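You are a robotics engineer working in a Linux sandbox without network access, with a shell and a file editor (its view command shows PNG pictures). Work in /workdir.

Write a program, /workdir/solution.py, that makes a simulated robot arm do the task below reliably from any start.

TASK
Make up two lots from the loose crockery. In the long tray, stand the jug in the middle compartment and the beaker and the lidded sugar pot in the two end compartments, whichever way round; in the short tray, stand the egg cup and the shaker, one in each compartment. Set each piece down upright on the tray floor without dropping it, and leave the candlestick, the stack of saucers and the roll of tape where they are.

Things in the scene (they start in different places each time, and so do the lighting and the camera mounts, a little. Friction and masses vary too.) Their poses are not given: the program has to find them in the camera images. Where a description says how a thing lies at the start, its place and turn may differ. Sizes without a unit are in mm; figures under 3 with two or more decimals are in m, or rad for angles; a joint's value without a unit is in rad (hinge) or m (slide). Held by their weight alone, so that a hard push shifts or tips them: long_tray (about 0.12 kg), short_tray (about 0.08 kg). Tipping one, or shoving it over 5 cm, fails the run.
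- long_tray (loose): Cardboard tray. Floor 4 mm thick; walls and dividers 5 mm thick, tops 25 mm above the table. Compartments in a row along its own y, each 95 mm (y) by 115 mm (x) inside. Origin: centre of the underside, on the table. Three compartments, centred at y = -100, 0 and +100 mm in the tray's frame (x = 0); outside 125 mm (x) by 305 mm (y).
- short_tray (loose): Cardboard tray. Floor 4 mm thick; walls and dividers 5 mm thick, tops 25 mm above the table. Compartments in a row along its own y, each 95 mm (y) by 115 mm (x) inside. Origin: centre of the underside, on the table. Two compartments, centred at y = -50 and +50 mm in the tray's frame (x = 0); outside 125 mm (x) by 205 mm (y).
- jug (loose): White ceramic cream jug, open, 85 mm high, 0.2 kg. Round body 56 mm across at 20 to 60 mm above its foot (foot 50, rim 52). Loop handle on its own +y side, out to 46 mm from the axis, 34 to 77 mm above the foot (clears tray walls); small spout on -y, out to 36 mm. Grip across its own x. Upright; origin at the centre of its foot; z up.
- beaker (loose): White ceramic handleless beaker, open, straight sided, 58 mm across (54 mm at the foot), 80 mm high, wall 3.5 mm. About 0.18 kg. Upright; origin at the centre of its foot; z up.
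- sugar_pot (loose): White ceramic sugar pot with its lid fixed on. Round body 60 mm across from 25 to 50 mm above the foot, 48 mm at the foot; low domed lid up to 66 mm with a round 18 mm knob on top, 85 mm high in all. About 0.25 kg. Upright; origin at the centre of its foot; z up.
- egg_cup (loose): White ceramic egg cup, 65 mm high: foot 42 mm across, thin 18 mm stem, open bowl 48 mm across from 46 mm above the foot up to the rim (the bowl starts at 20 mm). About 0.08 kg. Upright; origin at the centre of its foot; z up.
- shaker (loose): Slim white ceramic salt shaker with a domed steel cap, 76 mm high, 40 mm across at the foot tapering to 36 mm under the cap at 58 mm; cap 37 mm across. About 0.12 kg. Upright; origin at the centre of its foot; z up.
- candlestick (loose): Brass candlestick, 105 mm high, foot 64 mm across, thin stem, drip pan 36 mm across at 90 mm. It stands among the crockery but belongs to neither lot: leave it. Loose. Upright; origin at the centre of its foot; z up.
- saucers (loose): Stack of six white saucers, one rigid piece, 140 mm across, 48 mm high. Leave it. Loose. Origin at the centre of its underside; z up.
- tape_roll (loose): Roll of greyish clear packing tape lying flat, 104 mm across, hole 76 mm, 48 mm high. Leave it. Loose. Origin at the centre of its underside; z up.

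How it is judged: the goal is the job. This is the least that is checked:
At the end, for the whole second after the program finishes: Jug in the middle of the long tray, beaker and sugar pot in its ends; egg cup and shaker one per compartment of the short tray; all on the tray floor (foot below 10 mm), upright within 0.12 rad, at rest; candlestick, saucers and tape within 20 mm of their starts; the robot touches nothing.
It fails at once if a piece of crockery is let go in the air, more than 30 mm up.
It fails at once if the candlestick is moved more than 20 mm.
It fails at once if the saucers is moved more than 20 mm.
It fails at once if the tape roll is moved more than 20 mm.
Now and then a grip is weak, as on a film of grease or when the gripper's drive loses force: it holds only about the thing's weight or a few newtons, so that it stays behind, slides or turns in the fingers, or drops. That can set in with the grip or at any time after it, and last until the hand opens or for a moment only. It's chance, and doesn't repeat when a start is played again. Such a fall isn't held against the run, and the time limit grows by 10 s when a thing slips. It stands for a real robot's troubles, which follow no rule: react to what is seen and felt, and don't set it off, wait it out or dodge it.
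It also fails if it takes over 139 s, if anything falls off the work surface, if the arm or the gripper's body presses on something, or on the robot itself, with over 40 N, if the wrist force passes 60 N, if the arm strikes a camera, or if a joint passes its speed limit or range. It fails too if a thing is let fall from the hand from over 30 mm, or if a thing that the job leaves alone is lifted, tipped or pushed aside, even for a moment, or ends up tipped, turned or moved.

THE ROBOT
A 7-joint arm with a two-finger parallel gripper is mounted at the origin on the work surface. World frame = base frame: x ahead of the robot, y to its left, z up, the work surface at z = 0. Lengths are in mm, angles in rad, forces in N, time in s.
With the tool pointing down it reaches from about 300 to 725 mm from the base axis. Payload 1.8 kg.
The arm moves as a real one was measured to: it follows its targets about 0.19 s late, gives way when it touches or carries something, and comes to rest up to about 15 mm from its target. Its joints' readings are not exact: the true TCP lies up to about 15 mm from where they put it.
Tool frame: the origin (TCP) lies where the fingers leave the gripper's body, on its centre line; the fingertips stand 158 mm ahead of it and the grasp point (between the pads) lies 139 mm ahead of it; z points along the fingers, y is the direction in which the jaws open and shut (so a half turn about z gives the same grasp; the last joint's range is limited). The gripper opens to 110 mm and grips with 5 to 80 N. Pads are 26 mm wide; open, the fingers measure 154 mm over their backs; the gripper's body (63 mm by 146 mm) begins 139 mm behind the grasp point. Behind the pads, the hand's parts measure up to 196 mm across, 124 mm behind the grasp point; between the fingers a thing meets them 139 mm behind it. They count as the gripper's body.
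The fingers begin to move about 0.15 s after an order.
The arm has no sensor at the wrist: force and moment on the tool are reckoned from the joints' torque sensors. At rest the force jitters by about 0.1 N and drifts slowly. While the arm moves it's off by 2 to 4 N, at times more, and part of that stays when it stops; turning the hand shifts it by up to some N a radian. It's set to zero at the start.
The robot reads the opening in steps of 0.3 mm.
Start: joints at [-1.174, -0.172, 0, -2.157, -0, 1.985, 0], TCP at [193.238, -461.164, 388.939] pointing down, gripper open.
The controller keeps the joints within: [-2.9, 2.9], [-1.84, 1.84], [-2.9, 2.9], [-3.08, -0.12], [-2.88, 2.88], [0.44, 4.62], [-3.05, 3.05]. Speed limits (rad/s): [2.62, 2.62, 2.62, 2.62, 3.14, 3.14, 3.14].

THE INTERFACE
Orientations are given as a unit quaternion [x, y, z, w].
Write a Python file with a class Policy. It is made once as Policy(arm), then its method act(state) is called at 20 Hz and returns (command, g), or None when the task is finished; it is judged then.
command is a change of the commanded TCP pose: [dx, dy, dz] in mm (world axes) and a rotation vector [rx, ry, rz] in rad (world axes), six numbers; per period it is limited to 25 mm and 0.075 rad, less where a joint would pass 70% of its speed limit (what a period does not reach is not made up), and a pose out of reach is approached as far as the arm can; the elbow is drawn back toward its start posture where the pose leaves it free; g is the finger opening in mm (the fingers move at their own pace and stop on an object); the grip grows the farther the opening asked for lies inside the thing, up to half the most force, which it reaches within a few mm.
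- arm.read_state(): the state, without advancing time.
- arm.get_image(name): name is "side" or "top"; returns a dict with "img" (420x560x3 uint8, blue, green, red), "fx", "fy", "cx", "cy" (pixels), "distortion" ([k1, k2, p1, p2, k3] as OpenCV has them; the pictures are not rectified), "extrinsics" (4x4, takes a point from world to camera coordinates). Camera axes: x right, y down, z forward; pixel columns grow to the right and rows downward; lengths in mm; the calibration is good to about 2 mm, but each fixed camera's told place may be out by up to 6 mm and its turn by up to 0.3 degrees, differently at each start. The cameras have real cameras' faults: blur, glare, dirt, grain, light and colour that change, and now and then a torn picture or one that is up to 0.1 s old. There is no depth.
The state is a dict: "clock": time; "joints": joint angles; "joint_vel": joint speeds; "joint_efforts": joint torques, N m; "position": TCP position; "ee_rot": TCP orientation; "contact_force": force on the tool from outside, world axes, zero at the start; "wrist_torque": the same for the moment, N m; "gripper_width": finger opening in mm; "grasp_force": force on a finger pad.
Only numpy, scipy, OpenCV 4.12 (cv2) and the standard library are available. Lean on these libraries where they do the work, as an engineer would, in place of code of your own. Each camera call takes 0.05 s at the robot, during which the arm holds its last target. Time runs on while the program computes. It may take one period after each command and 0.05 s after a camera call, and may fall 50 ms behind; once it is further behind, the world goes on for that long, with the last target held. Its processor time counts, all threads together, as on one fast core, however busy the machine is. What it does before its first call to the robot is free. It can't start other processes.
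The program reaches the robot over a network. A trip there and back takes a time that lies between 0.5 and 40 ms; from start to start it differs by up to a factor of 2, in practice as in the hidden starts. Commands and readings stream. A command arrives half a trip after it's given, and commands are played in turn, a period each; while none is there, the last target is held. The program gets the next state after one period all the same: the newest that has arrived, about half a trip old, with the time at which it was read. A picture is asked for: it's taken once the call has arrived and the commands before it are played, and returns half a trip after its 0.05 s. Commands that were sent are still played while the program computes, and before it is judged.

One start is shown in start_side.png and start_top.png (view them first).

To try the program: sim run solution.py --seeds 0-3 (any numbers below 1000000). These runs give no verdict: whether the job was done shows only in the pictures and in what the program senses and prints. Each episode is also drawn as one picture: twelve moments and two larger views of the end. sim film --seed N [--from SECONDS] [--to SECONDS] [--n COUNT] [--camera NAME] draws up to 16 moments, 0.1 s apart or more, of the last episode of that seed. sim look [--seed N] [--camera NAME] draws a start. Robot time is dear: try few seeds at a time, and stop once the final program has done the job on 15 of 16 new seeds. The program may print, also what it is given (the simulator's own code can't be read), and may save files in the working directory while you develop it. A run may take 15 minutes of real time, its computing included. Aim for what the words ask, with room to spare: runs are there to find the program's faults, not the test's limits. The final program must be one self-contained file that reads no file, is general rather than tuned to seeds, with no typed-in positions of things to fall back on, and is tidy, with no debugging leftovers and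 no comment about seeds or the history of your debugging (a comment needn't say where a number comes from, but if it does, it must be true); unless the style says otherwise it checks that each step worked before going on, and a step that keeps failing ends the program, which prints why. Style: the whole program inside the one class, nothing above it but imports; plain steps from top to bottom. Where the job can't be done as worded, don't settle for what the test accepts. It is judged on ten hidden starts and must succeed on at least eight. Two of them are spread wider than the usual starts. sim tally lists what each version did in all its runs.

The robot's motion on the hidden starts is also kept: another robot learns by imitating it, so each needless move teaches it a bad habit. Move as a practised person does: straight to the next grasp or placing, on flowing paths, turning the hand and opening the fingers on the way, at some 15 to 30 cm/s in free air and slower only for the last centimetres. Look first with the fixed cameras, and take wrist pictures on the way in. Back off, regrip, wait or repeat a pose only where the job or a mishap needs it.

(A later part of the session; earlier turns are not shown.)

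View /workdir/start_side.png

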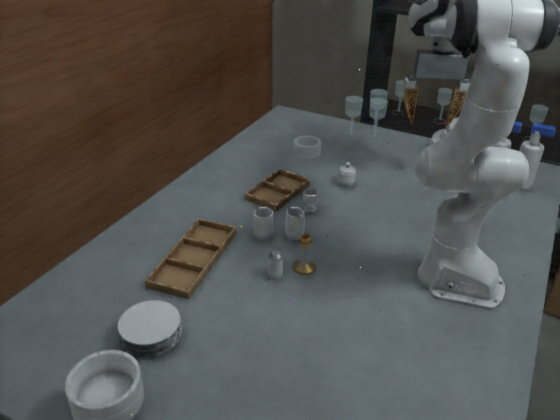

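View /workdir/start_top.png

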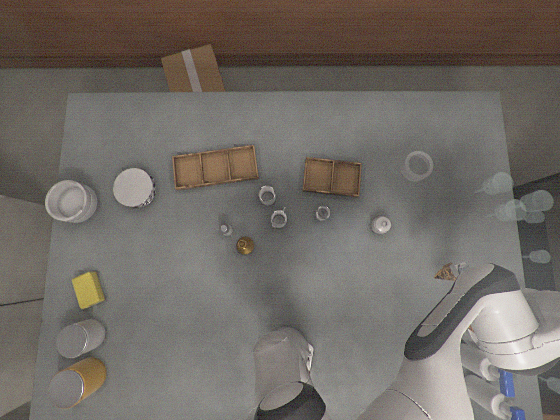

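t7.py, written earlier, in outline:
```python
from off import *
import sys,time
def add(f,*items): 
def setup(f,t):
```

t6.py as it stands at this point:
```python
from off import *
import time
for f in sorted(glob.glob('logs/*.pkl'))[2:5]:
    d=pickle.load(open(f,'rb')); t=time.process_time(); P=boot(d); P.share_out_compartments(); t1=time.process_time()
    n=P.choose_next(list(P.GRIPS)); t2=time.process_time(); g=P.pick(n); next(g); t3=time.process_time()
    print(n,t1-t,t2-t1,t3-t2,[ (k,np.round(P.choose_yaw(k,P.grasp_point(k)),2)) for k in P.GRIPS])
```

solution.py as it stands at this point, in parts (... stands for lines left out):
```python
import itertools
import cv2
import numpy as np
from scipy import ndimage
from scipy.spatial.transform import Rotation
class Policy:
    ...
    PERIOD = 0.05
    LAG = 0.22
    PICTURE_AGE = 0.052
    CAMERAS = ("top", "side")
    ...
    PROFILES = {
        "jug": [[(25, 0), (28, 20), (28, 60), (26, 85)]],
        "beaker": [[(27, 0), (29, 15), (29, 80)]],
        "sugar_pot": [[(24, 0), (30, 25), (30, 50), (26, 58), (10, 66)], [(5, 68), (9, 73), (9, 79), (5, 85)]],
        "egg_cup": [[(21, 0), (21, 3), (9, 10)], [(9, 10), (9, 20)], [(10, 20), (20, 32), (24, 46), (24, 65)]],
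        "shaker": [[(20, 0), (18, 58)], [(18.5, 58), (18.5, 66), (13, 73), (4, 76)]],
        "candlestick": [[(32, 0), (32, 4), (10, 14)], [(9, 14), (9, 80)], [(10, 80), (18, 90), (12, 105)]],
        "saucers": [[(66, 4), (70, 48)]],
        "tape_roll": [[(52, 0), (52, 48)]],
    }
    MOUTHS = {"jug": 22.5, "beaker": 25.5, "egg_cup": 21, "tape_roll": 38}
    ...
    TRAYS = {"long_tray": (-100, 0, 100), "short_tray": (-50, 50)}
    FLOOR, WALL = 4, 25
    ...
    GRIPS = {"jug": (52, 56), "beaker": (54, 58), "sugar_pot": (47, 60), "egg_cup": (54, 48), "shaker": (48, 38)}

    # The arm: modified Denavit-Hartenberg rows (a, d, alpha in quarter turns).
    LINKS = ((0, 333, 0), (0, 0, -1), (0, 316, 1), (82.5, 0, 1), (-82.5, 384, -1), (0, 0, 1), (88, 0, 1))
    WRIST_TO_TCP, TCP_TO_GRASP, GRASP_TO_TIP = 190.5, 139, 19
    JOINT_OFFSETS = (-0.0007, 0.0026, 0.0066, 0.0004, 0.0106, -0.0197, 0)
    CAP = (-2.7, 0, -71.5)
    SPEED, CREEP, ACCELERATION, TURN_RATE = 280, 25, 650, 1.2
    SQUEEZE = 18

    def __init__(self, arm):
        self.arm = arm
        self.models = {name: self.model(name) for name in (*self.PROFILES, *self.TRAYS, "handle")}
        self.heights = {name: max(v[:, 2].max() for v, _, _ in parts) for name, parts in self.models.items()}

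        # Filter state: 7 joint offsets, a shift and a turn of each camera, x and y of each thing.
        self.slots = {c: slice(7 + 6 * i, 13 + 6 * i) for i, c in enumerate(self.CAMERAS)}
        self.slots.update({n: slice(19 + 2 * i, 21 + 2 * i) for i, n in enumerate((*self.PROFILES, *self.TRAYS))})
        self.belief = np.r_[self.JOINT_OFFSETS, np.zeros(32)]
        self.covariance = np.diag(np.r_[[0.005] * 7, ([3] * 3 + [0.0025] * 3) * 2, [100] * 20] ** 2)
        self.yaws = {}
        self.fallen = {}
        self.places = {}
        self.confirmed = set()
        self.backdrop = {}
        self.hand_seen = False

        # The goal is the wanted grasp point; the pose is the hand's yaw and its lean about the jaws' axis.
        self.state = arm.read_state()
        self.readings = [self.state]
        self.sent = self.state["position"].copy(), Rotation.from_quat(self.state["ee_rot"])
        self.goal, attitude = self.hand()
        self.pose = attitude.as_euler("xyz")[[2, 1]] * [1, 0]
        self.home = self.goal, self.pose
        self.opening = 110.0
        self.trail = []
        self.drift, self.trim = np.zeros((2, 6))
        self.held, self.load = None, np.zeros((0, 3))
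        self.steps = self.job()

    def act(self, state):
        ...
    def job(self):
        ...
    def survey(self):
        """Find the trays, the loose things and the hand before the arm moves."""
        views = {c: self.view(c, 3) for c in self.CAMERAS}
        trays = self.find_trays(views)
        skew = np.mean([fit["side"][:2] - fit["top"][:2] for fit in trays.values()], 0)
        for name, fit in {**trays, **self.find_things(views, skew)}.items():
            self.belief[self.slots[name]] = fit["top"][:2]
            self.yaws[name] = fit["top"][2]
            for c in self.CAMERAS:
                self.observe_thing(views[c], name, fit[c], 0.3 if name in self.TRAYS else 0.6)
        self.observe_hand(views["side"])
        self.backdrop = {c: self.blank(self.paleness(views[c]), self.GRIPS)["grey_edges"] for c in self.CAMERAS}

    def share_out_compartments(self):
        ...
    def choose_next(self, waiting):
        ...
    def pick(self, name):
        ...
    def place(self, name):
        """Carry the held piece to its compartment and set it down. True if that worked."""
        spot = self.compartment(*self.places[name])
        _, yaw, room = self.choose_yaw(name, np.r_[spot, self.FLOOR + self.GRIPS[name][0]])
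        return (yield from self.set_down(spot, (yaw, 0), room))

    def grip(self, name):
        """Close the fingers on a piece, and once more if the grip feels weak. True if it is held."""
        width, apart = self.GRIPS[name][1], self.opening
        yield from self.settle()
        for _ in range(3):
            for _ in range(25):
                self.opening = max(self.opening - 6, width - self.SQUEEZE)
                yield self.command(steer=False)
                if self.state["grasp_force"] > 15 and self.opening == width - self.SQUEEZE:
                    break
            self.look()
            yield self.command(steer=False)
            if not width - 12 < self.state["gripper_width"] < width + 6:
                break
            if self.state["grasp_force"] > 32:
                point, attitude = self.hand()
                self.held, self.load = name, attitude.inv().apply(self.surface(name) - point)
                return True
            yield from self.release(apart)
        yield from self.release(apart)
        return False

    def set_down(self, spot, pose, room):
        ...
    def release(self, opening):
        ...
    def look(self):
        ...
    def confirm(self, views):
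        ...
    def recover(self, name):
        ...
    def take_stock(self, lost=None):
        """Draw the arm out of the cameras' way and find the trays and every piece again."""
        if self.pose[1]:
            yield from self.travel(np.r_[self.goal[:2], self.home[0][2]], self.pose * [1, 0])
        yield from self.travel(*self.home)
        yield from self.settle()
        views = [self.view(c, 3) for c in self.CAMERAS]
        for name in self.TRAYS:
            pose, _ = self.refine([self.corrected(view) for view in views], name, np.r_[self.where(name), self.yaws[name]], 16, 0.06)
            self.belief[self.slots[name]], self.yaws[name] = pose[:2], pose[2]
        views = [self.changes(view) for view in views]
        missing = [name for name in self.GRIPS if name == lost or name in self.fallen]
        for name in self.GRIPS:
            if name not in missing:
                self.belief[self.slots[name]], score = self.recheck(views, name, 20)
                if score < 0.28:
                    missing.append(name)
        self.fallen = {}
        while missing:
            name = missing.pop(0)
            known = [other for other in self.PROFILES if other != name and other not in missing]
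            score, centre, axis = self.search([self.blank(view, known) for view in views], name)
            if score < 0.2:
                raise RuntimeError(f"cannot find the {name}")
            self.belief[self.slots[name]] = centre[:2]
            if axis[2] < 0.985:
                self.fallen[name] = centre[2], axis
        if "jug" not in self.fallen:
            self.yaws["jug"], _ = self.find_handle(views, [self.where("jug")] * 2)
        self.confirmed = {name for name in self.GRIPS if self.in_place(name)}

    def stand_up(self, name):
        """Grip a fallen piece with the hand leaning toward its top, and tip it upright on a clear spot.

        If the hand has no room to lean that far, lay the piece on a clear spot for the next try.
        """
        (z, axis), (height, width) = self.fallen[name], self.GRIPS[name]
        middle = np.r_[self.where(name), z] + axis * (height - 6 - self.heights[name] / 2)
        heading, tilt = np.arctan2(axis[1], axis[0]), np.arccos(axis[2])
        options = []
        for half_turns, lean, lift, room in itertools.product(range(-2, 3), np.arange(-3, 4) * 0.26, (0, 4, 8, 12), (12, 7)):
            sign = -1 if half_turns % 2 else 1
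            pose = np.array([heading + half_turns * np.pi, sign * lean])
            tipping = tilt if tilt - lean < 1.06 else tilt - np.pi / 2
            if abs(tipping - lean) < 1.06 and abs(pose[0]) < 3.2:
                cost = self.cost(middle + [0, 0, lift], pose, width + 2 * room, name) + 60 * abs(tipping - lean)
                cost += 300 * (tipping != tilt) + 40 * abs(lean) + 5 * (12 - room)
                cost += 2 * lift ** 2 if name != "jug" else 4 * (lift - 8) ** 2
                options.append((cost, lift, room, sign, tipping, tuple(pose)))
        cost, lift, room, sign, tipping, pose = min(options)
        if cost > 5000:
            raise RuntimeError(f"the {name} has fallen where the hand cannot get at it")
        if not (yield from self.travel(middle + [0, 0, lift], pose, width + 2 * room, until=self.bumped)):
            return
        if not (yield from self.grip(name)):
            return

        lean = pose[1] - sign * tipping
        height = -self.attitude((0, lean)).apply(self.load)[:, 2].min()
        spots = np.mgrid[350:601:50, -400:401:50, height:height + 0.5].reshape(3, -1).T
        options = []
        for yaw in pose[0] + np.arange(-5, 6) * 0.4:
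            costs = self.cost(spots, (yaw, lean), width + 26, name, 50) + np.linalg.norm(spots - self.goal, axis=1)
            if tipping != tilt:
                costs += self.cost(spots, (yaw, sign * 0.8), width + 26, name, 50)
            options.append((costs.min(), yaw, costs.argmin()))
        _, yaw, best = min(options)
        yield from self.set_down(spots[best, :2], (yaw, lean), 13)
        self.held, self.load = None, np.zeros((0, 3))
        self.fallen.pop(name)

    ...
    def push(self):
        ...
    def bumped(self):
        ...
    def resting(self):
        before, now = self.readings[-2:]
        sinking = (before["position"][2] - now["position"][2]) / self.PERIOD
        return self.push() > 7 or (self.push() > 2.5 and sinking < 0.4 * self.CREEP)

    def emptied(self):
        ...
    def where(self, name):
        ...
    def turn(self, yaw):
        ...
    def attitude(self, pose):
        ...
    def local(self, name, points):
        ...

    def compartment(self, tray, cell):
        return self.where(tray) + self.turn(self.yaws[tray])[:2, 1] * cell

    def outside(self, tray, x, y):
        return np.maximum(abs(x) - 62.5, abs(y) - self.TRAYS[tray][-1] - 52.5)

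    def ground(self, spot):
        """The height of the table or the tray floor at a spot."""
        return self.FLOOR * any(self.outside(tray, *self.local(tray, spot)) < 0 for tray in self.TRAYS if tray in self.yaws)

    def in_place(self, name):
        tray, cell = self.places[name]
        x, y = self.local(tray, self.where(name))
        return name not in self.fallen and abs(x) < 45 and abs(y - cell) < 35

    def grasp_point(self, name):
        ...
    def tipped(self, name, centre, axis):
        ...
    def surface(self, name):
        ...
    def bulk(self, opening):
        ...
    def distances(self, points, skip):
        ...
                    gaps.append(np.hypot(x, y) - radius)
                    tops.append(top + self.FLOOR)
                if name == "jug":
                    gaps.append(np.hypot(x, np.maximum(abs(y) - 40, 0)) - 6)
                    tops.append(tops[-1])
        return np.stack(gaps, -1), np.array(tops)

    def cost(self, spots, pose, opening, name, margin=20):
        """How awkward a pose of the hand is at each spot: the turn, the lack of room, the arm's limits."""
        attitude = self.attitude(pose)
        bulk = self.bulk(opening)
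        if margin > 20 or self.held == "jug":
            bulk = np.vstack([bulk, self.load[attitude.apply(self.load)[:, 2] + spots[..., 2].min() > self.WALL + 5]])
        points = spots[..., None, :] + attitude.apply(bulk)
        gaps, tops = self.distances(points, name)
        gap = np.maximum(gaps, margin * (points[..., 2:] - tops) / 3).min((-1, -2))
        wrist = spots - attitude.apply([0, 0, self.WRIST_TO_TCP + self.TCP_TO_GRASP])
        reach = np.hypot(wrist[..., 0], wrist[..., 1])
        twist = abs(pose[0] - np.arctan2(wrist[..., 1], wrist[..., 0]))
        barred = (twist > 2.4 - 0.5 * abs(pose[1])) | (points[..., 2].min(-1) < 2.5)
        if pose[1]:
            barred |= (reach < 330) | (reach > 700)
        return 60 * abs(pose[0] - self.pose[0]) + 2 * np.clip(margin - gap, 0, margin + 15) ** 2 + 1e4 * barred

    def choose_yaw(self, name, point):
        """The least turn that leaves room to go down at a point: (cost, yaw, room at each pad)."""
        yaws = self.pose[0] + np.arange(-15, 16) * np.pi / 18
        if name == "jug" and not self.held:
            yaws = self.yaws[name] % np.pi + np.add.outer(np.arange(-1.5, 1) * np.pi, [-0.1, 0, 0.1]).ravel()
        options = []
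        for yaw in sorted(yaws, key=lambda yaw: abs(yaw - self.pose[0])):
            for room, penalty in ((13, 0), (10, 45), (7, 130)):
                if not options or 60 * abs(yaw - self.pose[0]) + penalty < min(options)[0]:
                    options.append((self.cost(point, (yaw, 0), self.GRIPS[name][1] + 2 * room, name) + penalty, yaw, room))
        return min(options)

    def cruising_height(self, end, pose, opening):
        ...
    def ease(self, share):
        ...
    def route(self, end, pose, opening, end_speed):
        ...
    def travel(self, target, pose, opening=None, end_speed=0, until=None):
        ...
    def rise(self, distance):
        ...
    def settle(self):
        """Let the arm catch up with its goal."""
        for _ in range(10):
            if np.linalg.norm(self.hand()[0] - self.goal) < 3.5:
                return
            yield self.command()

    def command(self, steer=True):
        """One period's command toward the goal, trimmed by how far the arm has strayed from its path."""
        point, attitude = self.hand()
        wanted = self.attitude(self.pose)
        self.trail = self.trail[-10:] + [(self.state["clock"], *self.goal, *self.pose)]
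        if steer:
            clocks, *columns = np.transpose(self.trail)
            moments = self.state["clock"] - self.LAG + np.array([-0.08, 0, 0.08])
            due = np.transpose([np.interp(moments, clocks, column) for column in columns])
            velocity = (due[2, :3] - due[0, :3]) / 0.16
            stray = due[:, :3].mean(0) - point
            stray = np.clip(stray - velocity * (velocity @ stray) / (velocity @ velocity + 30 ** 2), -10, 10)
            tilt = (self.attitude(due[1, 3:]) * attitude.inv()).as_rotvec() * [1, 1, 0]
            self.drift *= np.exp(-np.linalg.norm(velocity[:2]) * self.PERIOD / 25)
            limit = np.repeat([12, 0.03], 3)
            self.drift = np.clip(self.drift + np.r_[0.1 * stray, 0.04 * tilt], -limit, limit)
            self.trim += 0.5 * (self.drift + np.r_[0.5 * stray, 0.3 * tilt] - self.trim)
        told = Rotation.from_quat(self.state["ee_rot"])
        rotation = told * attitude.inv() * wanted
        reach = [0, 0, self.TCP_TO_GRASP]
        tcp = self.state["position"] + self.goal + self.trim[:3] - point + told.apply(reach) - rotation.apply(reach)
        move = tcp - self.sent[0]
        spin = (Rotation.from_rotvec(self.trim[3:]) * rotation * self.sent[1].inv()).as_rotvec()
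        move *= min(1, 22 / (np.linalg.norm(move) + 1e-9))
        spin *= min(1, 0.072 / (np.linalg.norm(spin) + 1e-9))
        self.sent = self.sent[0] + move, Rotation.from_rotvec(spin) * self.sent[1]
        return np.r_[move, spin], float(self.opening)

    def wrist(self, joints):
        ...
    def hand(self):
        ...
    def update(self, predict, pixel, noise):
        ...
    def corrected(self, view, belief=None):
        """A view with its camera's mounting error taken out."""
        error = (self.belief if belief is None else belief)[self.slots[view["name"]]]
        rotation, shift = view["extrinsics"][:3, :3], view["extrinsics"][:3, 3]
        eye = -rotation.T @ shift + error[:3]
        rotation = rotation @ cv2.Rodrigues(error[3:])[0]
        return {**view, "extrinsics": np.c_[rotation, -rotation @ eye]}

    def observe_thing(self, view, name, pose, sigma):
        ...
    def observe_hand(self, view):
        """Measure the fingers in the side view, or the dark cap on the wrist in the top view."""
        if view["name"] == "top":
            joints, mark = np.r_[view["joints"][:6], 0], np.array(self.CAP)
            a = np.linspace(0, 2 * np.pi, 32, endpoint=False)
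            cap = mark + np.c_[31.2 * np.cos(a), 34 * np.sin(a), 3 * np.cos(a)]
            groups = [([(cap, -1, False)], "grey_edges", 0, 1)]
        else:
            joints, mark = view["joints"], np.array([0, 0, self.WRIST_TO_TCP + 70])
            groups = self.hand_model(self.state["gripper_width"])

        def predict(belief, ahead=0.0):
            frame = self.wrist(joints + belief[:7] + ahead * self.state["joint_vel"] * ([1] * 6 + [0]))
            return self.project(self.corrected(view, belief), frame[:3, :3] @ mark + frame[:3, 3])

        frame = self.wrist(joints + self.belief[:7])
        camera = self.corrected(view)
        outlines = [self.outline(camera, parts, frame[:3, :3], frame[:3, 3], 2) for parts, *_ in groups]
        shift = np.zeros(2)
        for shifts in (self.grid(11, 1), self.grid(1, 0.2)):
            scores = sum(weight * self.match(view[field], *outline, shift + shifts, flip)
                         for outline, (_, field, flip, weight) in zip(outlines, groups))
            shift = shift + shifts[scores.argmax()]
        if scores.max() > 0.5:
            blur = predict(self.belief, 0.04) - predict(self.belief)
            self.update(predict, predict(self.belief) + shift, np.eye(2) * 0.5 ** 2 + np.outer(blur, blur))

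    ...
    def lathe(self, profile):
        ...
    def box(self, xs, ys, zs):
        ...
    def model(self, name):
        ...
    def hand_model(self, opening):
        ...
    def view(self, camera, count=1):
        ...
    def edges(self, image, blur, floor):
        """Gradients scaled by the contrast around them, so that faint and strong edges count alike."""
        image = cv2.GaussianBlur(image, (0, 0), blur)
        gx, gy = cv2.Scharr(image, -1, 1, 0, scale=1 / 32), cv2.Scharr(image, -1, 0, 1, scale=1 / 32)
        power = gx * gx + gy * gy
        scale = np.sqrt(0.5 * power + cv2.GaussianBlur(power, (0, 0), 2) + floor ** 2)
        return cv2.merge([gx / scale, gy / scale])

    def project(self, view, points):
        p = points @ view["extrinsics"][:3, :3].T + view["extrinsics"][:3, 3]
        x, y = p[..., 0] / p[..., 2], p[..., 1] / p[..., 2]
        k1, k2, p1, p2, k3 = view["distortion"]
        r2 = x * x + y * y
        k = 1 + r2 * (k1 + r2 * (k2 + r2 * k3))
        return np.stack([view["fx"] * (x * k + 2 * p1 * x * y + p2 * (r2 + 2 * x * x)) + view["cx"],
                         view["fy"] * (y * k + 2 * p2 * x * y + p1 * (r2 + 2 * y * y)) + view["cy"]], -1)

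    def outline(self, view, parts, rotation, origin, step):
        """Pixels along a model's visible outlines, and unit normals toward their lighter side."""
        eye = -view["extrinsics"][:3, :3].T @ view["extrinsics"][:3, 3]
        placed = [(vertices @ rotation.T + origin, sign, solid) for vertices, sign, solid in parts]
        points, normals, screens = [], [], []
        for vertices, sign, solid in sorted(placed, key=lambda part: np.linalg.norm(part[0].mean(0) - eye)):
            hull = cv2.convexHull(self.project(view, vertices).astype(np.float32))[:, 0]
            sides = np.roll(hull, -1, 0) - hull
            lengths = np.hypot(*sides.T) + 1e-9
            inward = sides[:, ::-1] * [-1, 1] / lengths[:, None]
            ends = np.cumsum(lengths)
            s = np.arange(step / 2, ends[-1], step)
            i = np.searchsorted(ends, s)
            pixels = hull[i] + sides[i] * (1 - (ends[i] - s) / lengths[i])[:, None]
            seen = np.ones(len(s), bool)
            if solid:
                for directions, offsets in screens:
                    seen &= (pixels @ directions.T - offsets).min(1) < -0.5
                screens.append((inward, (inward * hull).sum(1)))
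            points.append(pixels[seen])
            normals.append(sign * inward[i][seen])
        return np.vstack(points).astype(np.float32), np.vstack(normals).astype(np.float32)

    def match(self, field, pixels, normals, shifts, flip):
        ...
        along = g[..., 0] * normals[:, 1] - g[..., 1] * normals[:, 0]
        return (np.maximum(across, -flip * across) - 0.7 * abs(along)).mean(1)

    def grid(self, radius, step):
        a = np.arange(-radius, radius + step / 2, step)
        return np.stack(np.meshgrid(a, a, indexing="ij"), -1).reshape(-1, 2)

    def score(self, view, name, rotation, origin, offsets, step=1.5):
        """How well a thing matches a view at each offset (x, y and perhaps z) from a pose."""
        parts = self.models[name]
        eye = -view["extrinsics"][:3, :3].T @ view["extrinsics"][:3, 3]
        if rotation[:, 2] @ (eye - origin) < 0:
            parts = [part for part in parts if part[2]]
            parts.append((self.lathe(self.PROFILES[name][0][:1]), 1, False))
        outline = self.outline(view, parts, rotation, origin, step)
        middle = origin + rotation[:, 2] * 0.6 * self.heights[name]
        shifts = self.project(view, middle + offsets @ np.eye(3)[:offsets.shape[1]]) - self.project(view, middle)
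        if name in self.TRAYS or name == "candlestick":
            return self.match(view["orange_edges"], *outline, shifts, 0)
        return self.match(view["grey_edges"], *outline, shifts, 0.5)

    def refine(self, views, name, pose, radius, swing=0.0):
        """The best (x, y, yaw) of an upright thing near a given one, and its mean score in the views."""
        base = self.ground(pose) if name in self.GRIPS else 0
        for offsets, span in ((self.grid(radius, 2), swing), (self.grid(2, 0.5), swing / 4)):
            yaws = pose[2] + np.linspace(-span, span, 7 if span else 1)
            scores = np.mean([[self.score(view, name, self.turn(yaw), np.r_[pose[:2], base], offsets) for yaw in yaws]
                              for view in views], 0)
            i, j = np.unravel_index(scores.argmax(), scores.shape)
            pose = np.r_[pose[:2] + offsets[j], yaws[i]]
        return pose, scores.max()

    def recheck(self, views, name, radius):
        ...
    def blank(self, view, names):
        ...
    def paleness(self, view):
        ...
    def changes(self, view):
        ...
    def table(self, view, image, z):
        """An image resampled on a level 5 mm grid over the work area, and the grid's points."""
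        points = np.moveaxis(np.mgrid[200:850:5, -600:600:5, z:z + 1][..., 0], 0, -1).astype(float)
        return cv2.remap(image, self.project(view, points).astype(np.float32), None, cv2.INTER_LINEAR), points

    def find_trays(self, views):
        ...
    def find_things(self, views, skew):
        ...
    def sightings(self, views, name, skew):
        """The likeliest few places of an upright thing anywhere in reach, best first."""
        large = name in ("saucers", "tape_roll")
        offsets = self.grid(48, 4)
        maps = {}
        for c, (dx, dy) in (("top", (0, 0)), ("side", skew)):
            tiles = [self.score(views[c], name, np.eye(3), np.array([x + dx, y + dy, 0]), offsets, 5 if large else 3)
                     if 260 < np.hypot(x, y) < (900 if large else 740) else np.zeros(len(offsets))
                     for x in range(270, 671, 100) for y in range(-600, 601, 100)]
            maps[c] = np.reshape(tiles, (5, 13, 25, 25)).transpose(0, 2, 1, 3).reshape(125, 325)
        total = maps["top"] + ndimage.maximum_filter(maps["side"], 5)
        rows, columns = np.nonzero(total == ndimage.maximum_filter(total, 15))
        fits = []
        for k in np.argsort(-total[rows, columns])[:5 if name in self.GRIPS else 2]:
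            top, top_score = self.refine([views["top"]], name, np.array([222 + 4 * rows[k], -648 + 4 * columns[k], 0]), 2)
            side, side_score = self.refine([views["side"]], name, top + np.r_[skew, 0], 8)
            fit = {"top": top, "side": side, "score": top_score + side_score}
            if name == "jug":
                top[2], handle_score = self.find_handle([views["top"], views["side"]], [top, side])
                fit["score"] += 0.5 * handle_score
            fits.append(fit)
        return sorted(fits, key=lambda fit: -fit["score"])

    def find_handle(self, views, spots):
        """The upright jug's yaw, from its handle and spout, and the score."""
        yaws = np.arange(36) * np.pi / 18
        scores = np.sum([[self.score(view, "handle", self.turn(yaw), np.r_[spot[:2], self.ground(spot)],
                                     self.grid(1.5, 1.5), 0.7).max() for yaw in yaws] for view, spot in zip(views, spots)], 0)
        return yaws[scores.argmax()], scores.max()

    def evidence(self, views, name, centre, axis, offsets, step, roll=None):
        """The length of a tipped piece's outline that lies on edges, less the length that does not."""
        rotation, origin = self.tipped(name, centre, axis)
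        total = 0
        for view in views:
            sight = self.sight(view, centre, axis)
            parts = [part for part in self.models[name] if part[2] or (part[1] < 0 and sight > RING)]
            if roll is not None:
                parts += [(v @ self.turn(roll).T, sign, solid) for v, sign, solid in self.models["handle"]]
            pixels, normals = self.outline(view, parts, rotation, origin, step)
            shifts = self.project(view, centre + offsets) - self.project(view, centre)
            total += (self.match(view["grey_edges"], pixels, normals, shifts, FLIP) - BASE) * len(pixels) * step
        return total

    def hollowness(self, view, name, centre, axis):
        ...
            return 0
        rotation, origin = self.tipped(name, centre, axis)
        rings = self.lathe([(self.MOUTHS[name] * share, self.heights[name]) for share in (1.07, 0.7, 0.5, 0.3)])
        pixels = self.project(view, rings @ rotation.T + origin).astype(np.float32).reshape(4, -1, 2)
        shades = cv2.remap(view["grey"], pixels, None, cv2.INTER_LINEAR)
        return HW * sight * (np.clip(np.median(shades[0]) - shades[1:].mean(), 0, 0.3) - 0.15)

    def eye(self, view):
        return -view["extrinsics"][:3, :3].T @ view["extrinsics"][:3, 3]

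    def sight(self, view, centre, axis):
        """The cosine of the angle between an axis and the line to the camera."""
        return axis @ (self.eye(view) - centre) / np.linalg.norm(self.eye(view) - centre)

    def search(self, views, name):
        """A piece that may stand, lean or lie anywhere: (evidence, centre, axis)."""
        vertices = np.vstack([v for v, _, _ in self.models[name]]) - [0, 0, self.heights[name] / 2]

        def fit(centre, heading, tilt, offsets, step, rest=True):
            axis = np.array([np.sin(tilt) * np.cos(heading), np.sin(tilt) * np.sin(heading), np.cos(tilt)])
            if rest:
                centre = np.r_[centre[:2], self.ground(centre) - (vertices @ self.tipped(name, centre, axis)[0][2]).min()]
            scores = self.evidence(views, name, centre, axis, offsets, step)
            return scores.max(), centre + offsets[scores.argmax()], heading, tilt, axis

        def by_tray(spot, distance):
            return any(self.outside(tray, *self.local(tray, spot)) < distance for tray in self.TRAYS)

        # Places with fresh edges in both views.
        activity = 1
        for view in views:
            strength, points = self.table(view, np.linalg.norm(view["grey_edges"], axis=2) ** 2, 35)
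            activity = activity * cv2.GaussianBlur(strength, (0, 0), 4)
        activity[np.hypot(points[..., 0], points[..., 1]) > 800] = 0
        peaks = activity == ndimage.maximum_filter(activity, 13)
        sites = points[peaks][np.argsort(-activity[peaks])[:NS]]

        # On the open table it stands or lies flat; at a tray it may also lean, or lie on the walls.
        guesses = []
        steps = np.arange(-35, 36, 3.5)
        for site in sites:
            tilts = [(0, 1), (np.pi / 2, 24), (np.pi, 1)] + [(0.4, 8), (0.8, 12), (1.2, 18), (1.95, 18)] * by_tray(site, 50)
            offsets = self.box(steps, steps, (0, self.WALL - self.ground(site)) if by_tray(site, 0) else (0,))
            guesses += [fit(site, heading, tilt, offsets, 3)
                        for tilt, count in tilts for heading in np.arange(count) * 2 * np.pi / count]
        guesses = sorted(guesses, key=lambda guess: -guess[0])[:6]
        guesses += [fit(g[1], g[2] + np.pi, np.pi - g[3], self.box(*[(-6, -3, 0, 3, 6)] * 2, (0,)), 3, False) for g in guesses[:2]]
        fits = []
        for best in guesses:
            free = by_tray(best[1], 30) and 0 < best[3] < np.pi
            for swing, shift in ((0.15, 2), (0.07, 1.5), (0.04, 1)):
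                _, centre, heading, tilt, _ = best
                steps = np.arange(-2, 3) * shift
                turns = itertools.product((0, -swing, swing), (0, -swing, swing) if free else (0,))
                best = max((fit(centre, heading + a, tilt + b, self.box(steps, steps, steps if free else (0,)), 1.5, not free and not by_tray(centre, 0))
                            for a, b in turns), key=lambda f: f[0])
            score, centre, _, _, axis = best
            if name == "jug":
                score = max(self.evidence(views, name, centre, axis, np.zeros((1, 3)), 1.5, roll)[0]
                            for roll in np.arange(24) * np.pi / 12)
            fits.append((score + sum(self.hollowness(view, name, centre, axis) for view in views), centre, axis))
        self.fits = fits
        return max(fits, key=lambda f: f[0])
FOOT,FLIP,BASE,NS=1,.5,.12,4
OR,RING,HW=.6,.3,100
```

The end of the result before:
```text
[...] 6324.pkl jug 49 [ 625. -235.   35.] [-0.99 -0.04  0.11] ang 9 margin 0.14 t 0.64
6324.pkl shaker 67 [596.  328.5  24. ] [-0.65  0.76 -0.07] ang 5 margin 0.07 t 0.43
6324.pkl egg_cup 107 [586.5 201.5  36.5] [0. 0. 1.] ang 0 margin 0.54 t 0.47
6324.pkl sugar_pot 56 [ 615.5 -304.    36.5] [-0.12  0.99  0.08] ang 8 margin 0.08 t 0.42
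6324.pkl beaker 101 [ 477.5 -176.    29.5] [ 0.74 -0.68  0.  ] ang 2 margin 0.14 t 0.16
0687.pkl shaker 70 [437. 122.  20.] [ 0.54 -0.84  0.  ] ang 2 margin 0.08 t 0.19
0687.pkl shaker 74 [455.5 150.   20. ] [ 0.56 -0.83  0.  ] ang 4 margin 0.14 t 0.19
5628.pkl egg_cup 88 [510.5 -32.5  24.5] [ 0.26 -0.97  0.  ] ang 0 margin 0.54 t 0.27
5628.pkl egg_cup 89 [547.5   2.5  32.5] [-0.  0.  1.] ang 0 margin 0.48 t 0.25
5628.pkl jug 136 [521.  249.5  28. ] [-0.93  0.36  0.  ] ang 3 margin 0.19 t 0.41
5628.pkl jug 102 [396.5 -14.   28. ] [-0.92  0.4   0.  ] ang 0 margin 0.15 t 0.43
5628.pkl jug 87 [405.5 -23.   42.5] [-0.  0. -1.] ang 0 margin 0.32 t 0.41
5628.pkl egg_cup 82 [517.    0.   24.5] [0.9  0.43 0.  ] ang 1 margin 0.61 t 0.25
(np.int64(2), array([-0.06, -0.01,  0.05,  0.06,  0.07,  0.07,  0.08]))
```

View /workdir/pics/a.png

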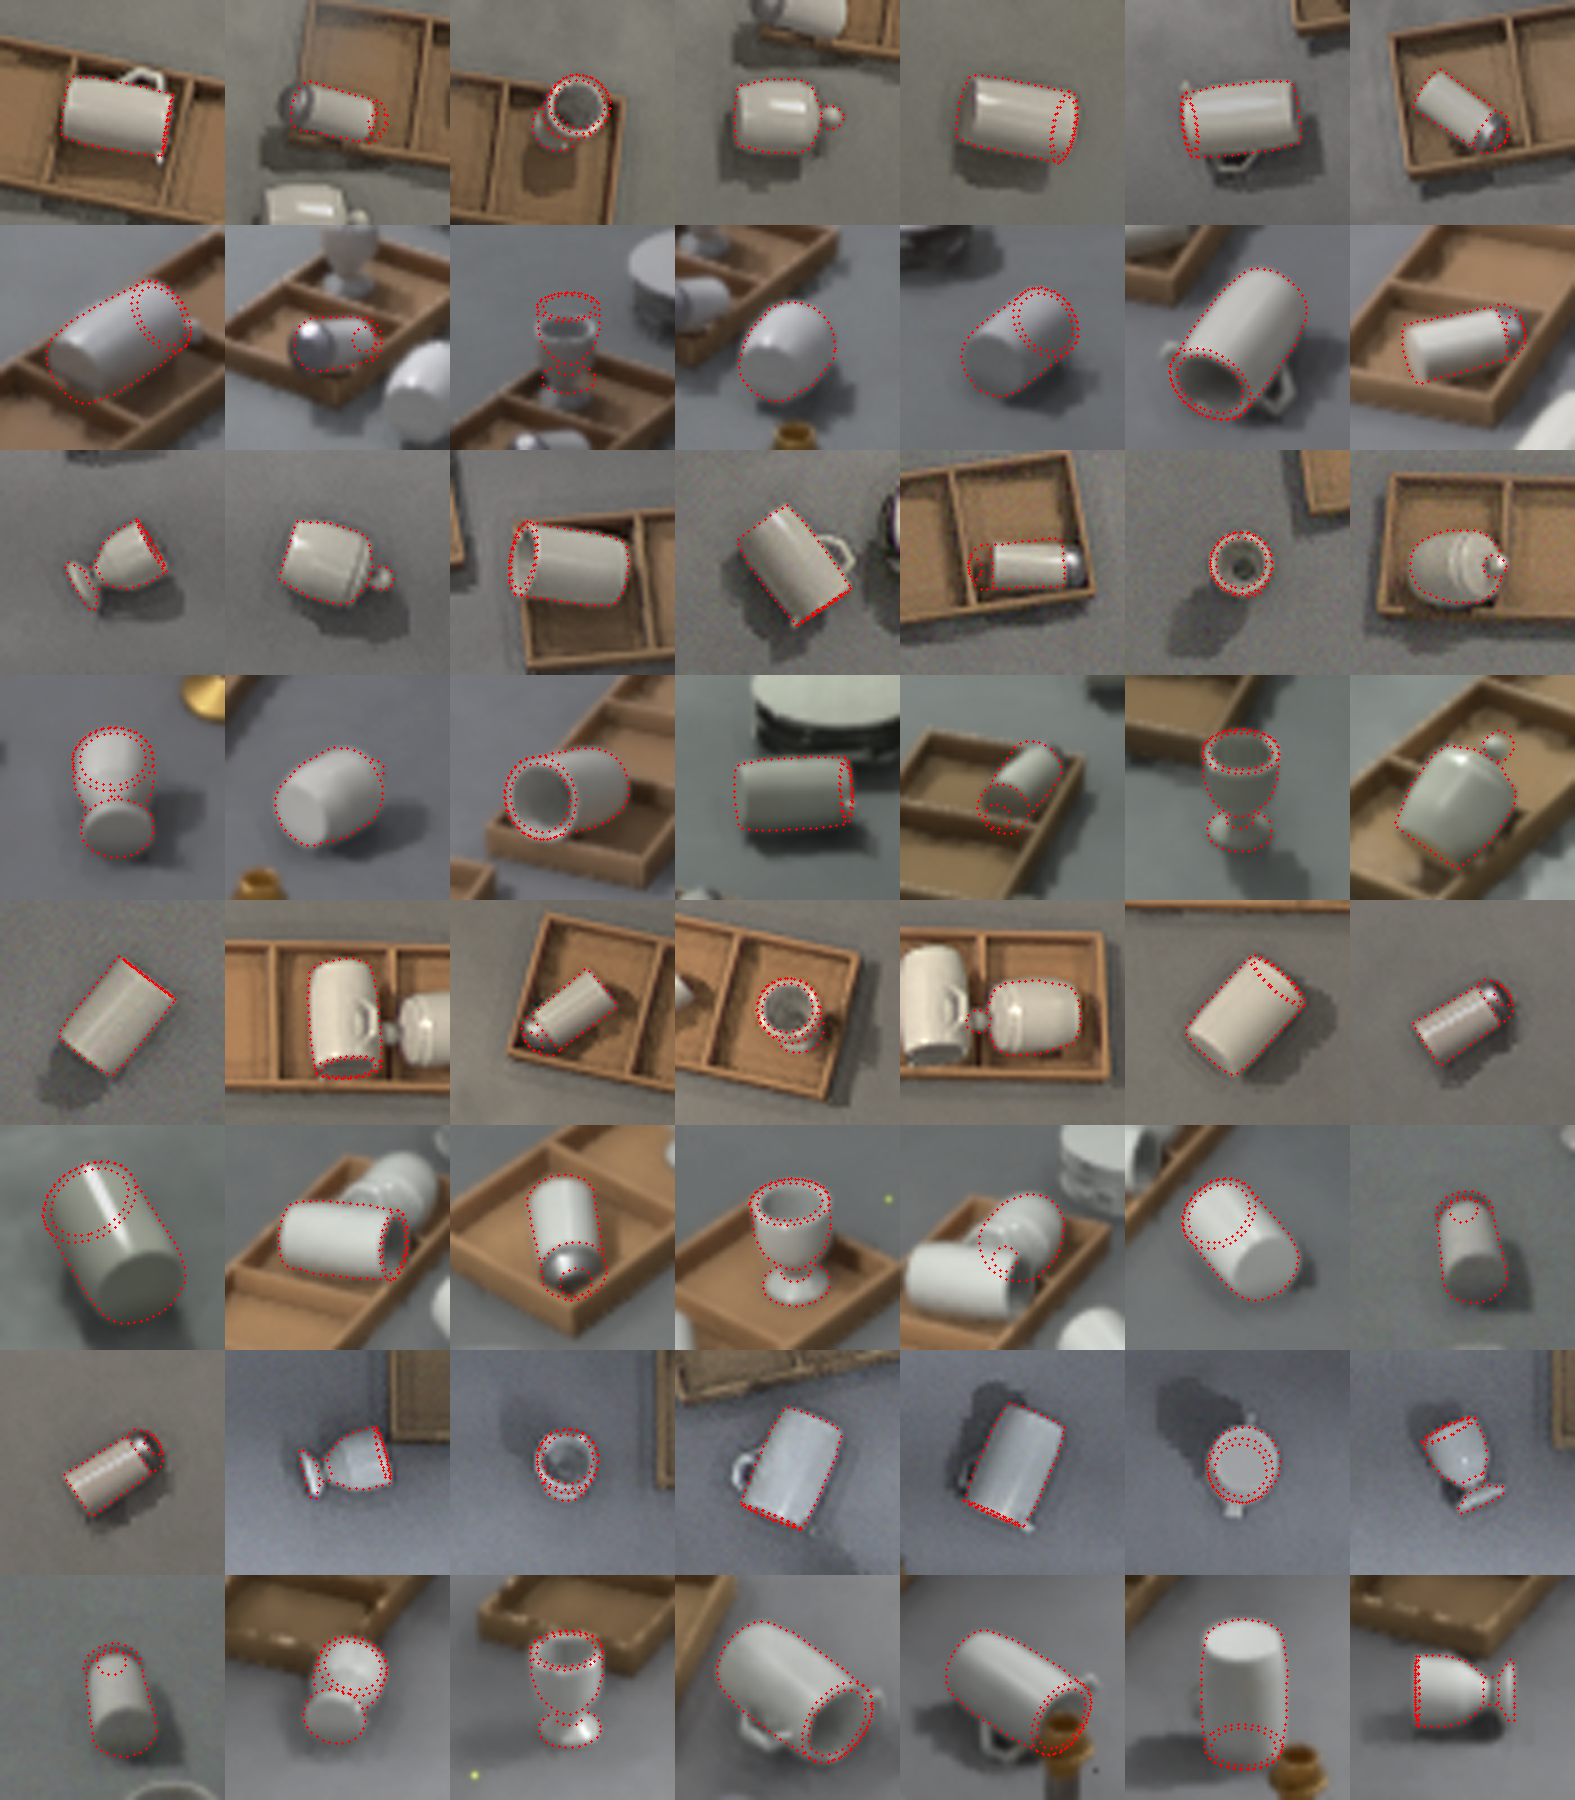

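```bash
cd /workdir; python3 - <<'E'
s=open('solution.py').read()
def sub(a,b):
    global s
    assert a in s,a
    s=s.replace(a,b)
def rep(a,b,new):
    global s
    i=s.index(a); j=s.index(b,i) if b else len(s); s=s[:i]+new+s[j:]
sub("OR * view","0.5 * view")
sub('''        parts = self.models[name]
        eye = -view["extrinsics"][:3, :3].T @ view["extrinsics"][:3, 3]
        if rotation[:, 2] @ (eye - origin) < 0:
            parts = [part for part in parts if part[2]]
            parts.append((self.lathe(self.PROFILES[name][0][:1]), 1, False))
        outline = self.outline(view, parts, rotation, origin, step)
        middle = origin + rotation[:, 2] * 0.6 * self.heights[name]
        shifts = self.project(view, middle + offsets @ np.eye(3)[:offsets.shape[1]]) - self.project(view, middle)
''','''        outline = self.outline(view, self.models[name], self.turn(yaw), origin, step)
        middle = origin + [0, 0, 0.6 * self.heights[name]]
        shifts = self.project(view, middle + offsets @ np.eye(2, 3)) - self.project(view, middle)
''')
sub('''name, rotation, origin, offsets, step=1.5):
        """How well a thing matches a view at each offset (x, y and perhaps z) from a pose."""''','''name, yaw, origin, offsets, step=1.5):
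        """How well an upright thing matches a view at each level offset from a pose."""''')
sub("self.score(view, name, self.turn(yaw), ","self.score(view, name, yaw, ")
sub('"handle", self.turn(yaw), ','"handle", yaw, ')
sub("name, np.eye(3), np.array","name, 0, np.array")
sub('''        eye = -view["extrinsics"][:3, :3].T @ view["extrinsics"][:3, 3]
        placed''','''        eye = self.eye(view)
        placed''')
sub('''        rotation, shift = view["extrinsics"][:3, :3], view["extrinsics"][:3, 3]
        eye = -rotation.T @ shift + error[:3]
        rotation = rotation @ cv2.Rodrigues(error[3:])[0]
        return {**view, "extrinsics": np.c_[rotation, -rotation @ eye]}''','''        rotation = view["extrinsics"][:3, :3] @ cv2.Rodrigues(error[3:])[0]
        return {**view, "extrinsics": np.c_[rotation, -rotation @ (self.eye(view) + error[:3])]}''')
sub("    def project(self",'''    def eye(self, view):
        return -view["extrinsics"][:3, :3].T @ view["extrinsics"][:3, 3]

    def sample(self, view, channel, points):
        """A channel of a view at rows of world points."""
        return cv2.remap(channel, self.project(view, points).astype(np.float32), None, cv2.INTER_LINEAR)

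    def project(self''')
sub("cv2.remap(image, self.project(view, points).astype(np.float32), None, cv2.INTER_LINEAR), points","self.sample(view, image, points), points")
rep("    def evidence(",None,'''    def search(self, views, name):
        """A piece that may stand, lean or lie anywhere: (evidence, centre, axis)."""
        # Start from the places with fresh edges in both views.
        activity = 1
        for view in views:
            strength, points = self.table(view, np.linalg.norm(view["grey_edges"], axis=2) ** 2, 35)
            activity = activity * cv2.GaussianBlur(strength, (0, 0), 4)
        activity[np.hypot(points[..., 0], points[..., 1]) > 800] = 0
        peaks = activity == ndimage.maximum_filter(activity, 13)
        sites = points[peaks][np.argsort(-activity[peaks])[:4]]

        # On the open table it stands or lies flat; at a tray it may also lean, or lie on the walls.
        guesses = []
        steps = np.arange(-35, 36, 3.5)
        for site in sites:
            leaning = [(0.4, 8), (0.8, 12), (1.2, 18), (1.95, 18)] if self.tray_gap(site) < 50 else []
            for tilt, count in [(0, 1), (np.pi / 2, 24), (np.pi, 1)] + leaning:
                raised = (self.WALL - self.FLOOR,) if self.tray_gap(site) < 0 and 1 < tilt < 2 else ()
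                guesses += [self.fit(views, name, site, heading, tilt, self.box(steps, steps, (0, *raised)), 3, rest=True)
                            for heading in np.arange(count) * 2 * np.pi / count]

        # Fit the best guesses closely, the first two also end for end.
        guesses = sorted(guesses, key=lambda guess: -guess[0])[:6]
        guesses += [self.fit(views, name, centre, heading + np.pi, np.pi - tilt, self.grid(21, 3) @ np.eye(2, 3), 3)
                    for _, centre, heading, tilt, _ in guesses[:2]]
        fits = []
        for best in guesses:
            free = self.tray_gap(best[1]) < 30 and 0 < best[3] < np.pi
            for swing, shift in ((0.15, 2), (0.07, 1.5), (0.04, 1)):
                _, centre, heading, tilt, _ = best
                steps, swings = np.arange(-2, 3) * shift, (0, -swing, swing)
                offsets = self.box(steps, steps, steps if free else (0,))
                best = max((self.fit(views, name, centre, heading + a, tilt + b, offsets, 1.5)
                            for a in swings for b in (swings if free else (0,))), key=lambda fit: fit[0])
            score, centre, _, _, axis = best
            if name == "jug":
                score = max(self.evidence(views, name, centre, axis, np.zeros((1, 3)), 1.5, roll)[0]
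                            for roll in np.arange(24) * np.pi / 12)
            fits.append((score + sum(self.shading(view, name, centre, axis) for view in views), centre, axis))
        return max(fits, key=lambda fit: fit[0])

    def fit(self, views, name, centre, heading, tilt, offsets, step, rest=False):
        """The best offset of a tipped piece, first let down to the ground if asked: (evidence, centre, heading, tilt, axis)."""
        axis = np.array([np.sin(tilt) * np.cos(heading), np.sin(tilt) * np.sin(heading), np.cos(tilt)])
        if rest:
            rotation, origin = self.tipped(name, centre, axis)
            lowest = min((vertices @ rotation[2]).min() for vertices, _, _ in self.models[name]) + origin[2]
            centre = centre + [0, 0, self.ground(centre) - lowest]
        scores = self.evidence(views, name, centre, axis, offsets, step)
        return scores.max(), centre + offsets[scores.argmax()], heading, tilt, axis

    def evidence(self, views, name, centre, axis, offsets, step, roll=None):
        """How many pixels of a tipped piece's silhouette lie on edges at each offset; roll adds the jug's handle."""
        parts = [part for part in self.models[name] if part[2]]
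        if roll is not None:
            parts += [(vertices @ self.turn(roll).T, sign, solid) for vertices, sign, solid in self.models["handle"]]
        total = 0
        for view in views:
            pixels, normals = self.outline(view, parts, *self.tipped(name, centre, axis), step)
            shifts = self.project(view, centre + offsets) - self.project(view, centre)
            total += (self.match(view["grey_edges"], pixels, normals, shifts, 0.3) - 0.03) * len(pixels) * step
        return total

    def shading(self, view, name, centre, axis):
        """More evidence: no piece is brown, and a mouth that faces the camera has a light rim round a dark inside."""
        rotation, origin = self.tipped(name, centre, axis)
        spine = origin + np.linspace(0.05, 0.95, 12)[None, :, None] * axis * self.heights[name]
        total = -60 * np.mean(self.sample(view, view["orange"], spine) > np.median(view["orange"][::8, ::8]) + 0.3)
        sight = axis @ (self.eye(view) - centre) / np.linalg.norm(self.eye(view) - centre)
        if name in self.MOUTHS and sight > 0.3:
            rings = self.lathe([(self.MOUTHS[name] * share, self.heights[name]) for share in (1.07, 0.7, 0.5, 0.3)])
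            shades = self.sample(view, view["grey"], (rings @ rotation.T + origin).reshape(4, -1, 3))
            total += 100 * sight * (np.clip(np.median(shades[0]) - shades[1:].mean(), 0, 0.3) - 0.15)
        return total
''')
rep("    def ground(self","    def in_place",'''    def tray_gap(self, spot):
        """How far a spot lies outside the nearest tray."""
        return min((self.outside(tray, *self.local(tray, spot)) for tray in self.TRAYS if tray in self.yaws), default=np.inf)

    def ground(self, spot):
        """The height of the table or the tray floor at a spot."""
        return self.FLOOR if self.tray_gap(spot) < 0 else 0

''')
sub("if score < 0.2:\n                raise","if score < 20:\n                raise")
# cost
rep("    def cost(self","    def choose_yaw",'''    def cost(self, spots, pose, opening, name, margin=20, load=()):
        """How awkward a pose of the hand is at each spot: the turn, the lack of room, the arm's limits."""
        attitude = self.attitude(pose)
        hand = attitude.apply(self.bulk(opening))
        points = spots[..., None, :] + (np.vstack([hand, attitude.apply(load)]) if len(load) else hand)
        gaps, tops = self.distances(points, name)
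        gap = np.maximum(gaps, margin * (points[..., 2:] - tops) / 3).min((-1, -2))
        wrist = spots - attitude.apply([0, 0, self.WRIST_TO_TCP + self.TCP_TO_GRASP])
        reach = np.hypot(wrist[..., 0], wrist[..., 1])
        twist = abs(pose[0] - np.arctan2(wrist[..., 1], wrist[..., 0]))
        barred = (twist > 2.4 - 0.6 * abs(pose[1])) | (spots[..., 2] + hand[:, 2].min() < 2.5)
        barred |= (reach < 300 + 180 * abs(pose[1])) | (reach > self.REACH - 70 * abs(pose[1]))
        return 60 * abs(pose[0] - self.pose[0]) + 2 * np.clip(margin - gap, 0, margin + 15) ** 2 + 1e4 * barred

''')
sub('''        options = []
        for yaw in sorted(''','''        load = self.load[point[2] - self.load[:, 2] > self.WALL + 8]
        options = []
        for yaw in sorted(''')
sub('''                    options.append((self.cost(point, (yaw, 0), self.GRIPS[name][1] + 2 * room, name) + penalty, yaw, room))''',
'''                    cost = self.cost(point, (yaw, 0), self.GRIPS[name][1] + 2 * room, name, load=load)
                    options.append((cost + penalty, yaw, room))''')
sub("    SQUEEZE = 18","    REACH, SQUEEZE = 785, 18")
sub('''        spot = self.compartment(*self.places[name])
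''','''        spot = self.compartment(*self.places[name])
        spot *= 1 - np.clip(np.hypot(*spot) - (self.REACH - 25), 0, 12) / np.hypot(*spot)
''')
sub("self.cost(spots, (yaw, lean), width + 26, name, 50) + np.linalg.norm(spots - self.goal, axis=1)","self.cost(spots, (yaw, lean), width + 40, name, 40, self.load) + np.linalg.norm(spots - self.goal, axis=1)")
sub("self.cost(spots, (yaw, sign * 0.8), width + 26, name, 50)","self.cost(spots, (yaw, sign * 0.78), width + 40, name, 40)")
sub("spots = np.mgrid[350:601:50, -400:401:50, height:height + 0.5].reshape(3, -1).T","spots = self.box(range(350, 651, 50), range(-400, 401, 50), (height,))\n        spots = spots[self.tray_gap_all(spots) > 60]".replace("self.tray_gap_all(spots) > 60","[self.tray_gap(spot) > 60 for spot in spots]"))
sub("(yaw, lean), 13)","(yaw, lean), 20)")
sub("(0, 4, 8, 12), (12, 7)):","(0, 4, 8, 12), (20, 12, 7)):")
sub("5 * (12 - room)","4 * (20 - room)")
sub('''self.state["gripper_width"] < width + 6:''','''self.state["gripper_width"] < width + (22 if name in self.fallen else 6):''')
sub('''        return self.push() > 7 or (self.push() > 2.5 and sinking < 0.4 * self.CREEP)''','''        stalled = sinking < 0.4 * self.CREEP
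        return self.push() > 7 or (stalled and (self.push() > 2.5 or self.hand()[0][2] > self.goal[2] + 15))''')
sub('''        yield from self.settle()
        views = [self.view(c, 3) for c in self.CAMERAS]
''','''        yield from self.settle()
        views = [self.view(c, 3) for c in self.CAMERAS]
        self.synchronise()
''')
sub('''        self.sent = self.state["position"].copy(), Rotation.from_quat(self.state["ee_rot"])
        self.goal, attitude = self.hand()
        self.pose = attitude.as_euler("xyz")[[2, 1]] * [1, 0]
        self.home = self.goal, self.pose
        self.opening = 110.0
        self.trail = []
        self.drift, self.trim = np.zeros((2, 6))
''','''        self.synchronise()
        self.home = self.goal, self.pose
        self.opening = 110.0
''')
sub('''    def command(self''','''    def synchronise(self):
        """With the arm at rest in free air, take its pose as the commanded one."""
        self.sent = self.state["position"].copy(), Rotation.from_quat(self.state["ee_rot"])
        self.goal, attitude = self.hand()
        self.pose = np.array([attitude.as_euler("xyz")[2], 0])
        self.trail = []
        self.drift, self.trim = np.zeros((2, 6))

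    def command(self''')
sub('''            limit = np.repeat([12, 0.03], 3)
            self.drift = np.clip(self.drift + np.r_[0.1 * stray, 0.04 * tilt], -limit, limit)
''','''            self.drift += np.r_[0.1 * stray, 0.04 * tilt]
            # A drift this large means that commands were cut short, so the record of them is put right.
            lost = self.drift - np.clip(self.drift, [-10] * 3 + [-0.03] * 3, [10] * 3 + [0.03] * 3)
            self.drift -= lost
            self.sent = self.sent[0] - lost[:3], Rotation.from_rotvec(-lost[3:]) * self.sent[1]
''')
open('solution.py','w').write(s)
E
sed -i 's/good=max(.*/ms.append(0)/' t7.py; python3 t7.py | awk '{print $1,$2,$3,$(NF-5),$(NF-4)}' | paste - - -
cat > t9.py <<'E'
from t7 import *
neg=[]
for f,t,n,xy,ax in T[:20]:
    P,vs=setup(f,t)
    if ax[2]<.9:
        s,c,a=P.search([{**v,'grey_edges':v['grey_edges']*cv2.fillConvexPoly(np.zeros((420,560),np.uint8),cv2.convexHull(P.project(v,P.lathe([(75,0),(75,70)])+np.r_[xy,0]).astype(np.int32)),1)[...,None]} for v in vs],n)
        P.belief=P.belief.copy(); P.belief[P.slots[n]]=c[:2]-a[:2]*15
        print('lying',n,[round(float(P.recheck([v],n,8)[1]),2) for v in vs],'joint %.2f'%P.recheck(vs,n,20)[1])
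pos={'top':[],'side':[]};neg={'top':[],'side':[]}
for f in sorted(glob.glob('logs/*.pkl'))[2:14]:
    d=pickle.load(open(f,'rb')); P=boot(d); P.belief=d['belief']
    for n,st,fr in d['pics'][6:]:
        l=[l for l in d['log'] if l['st']['clock']<=st['clock']][-1]
        P.arm=Fake([(n,st,fr)],st); P.readings=[st]; v=P.changes(P.view(n))
        for name in P.GRIPS:
            (pos if np.linalg.norm(l['where'][name]-P.where(name))<8 else neg)[n].append(P.recheck([v],name,8)[1])
for c in pos: print(c,'placed',np.percentile(pos[c],[0,5,10,25,50,75]),'empty',np.percentile(neg[c],[50,90,99,100]))
E
python3 t9.py
```

```text
8797.pkl jug 89 ang 5	8797.pkl shaker 58 ang 5	8797.pkl egg_cup -12 ang 60
8797.pkl sugar_pot 78 ang 0	8797.pkl beaker 78 ang 1	9262.pkl jug 102 ang 1
9262.pkl shaker 61 ang 6	9262.pkl egg_cup 79 ang 1	9262.pkl sugar_pot 98 ang 0
9262.pkl beaker 110 ang 5	1790.pkl jug 91 ang 4	1790.pkl shaker 42 ang 8
1790.pkl egg_cup 58 ang 0	1790.pkl sugar_pot 81 ang 17	1790.pkl beaker 97 ang 2
6324.pkl jug 49 ang 9	6324.pkl shaker 67 ang 5	6324.pkl egg_cup 107 ang 0
6324.pkl sugar_pot 56 ang 8	6324.pkl beaker 101 ang 2	0687.pkl shaker 70 ang 1
0687.pkl shaker 74 ang 4	5628.pkl egg_cup 88 ang 0	5628.pkl egg_cup 89 ang 0
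5628.pkl jug 136 ang 3	5628.pkl jug 97 ang 0	5628.pkl jug 87 ang 0
5628.pkl egg_cup 82 ang 1	(np.int64(1), array([0, 0, 0, 0,	
lying jug [0.17, 0.07] joint 0.12
lying shaker [0.12, 0.07] joint 0.06
lying sugar_pot [0.53, 0.24] joint 0.39
lying beaker [0.21, 0.17] joint 0.19
lying jug [0.19, 0.09] joint 0.17
lying shaker [0.18, 0.07] joint 0.11
lying egg_cup [0.03, 0.29] joint 0.18
lying sugar_pot [0.42, 0.29] joint 0.32
lying beaker [0.15, 0.08] joint 0.12
lying jug [0.14, 0.05] joint 0.11
lying shaker [0.13, 0.07] joint 0.08
lying sugar_pot [0.4, 0.22] joint 0.27
lying beaker [0.19, 0.15] joint 0.16
lying jug [0.21, 0.05] joint 0.12
lying shaker [0.14, 0.28] joint 0.15
lying sugar_pot [0.39, 0.15] joint 0.27
lying beaker [0.26, 0.16] joint 0.23
top placed [0.09 0.28 0.35 0.41 0.44 0.49] empty [0.09 0.12 0.17 0.24]
side placed [-0.01  0.04  0.07  0.15  0.34  0.45] empty [0.03 0.08 0.14 0.29]
```

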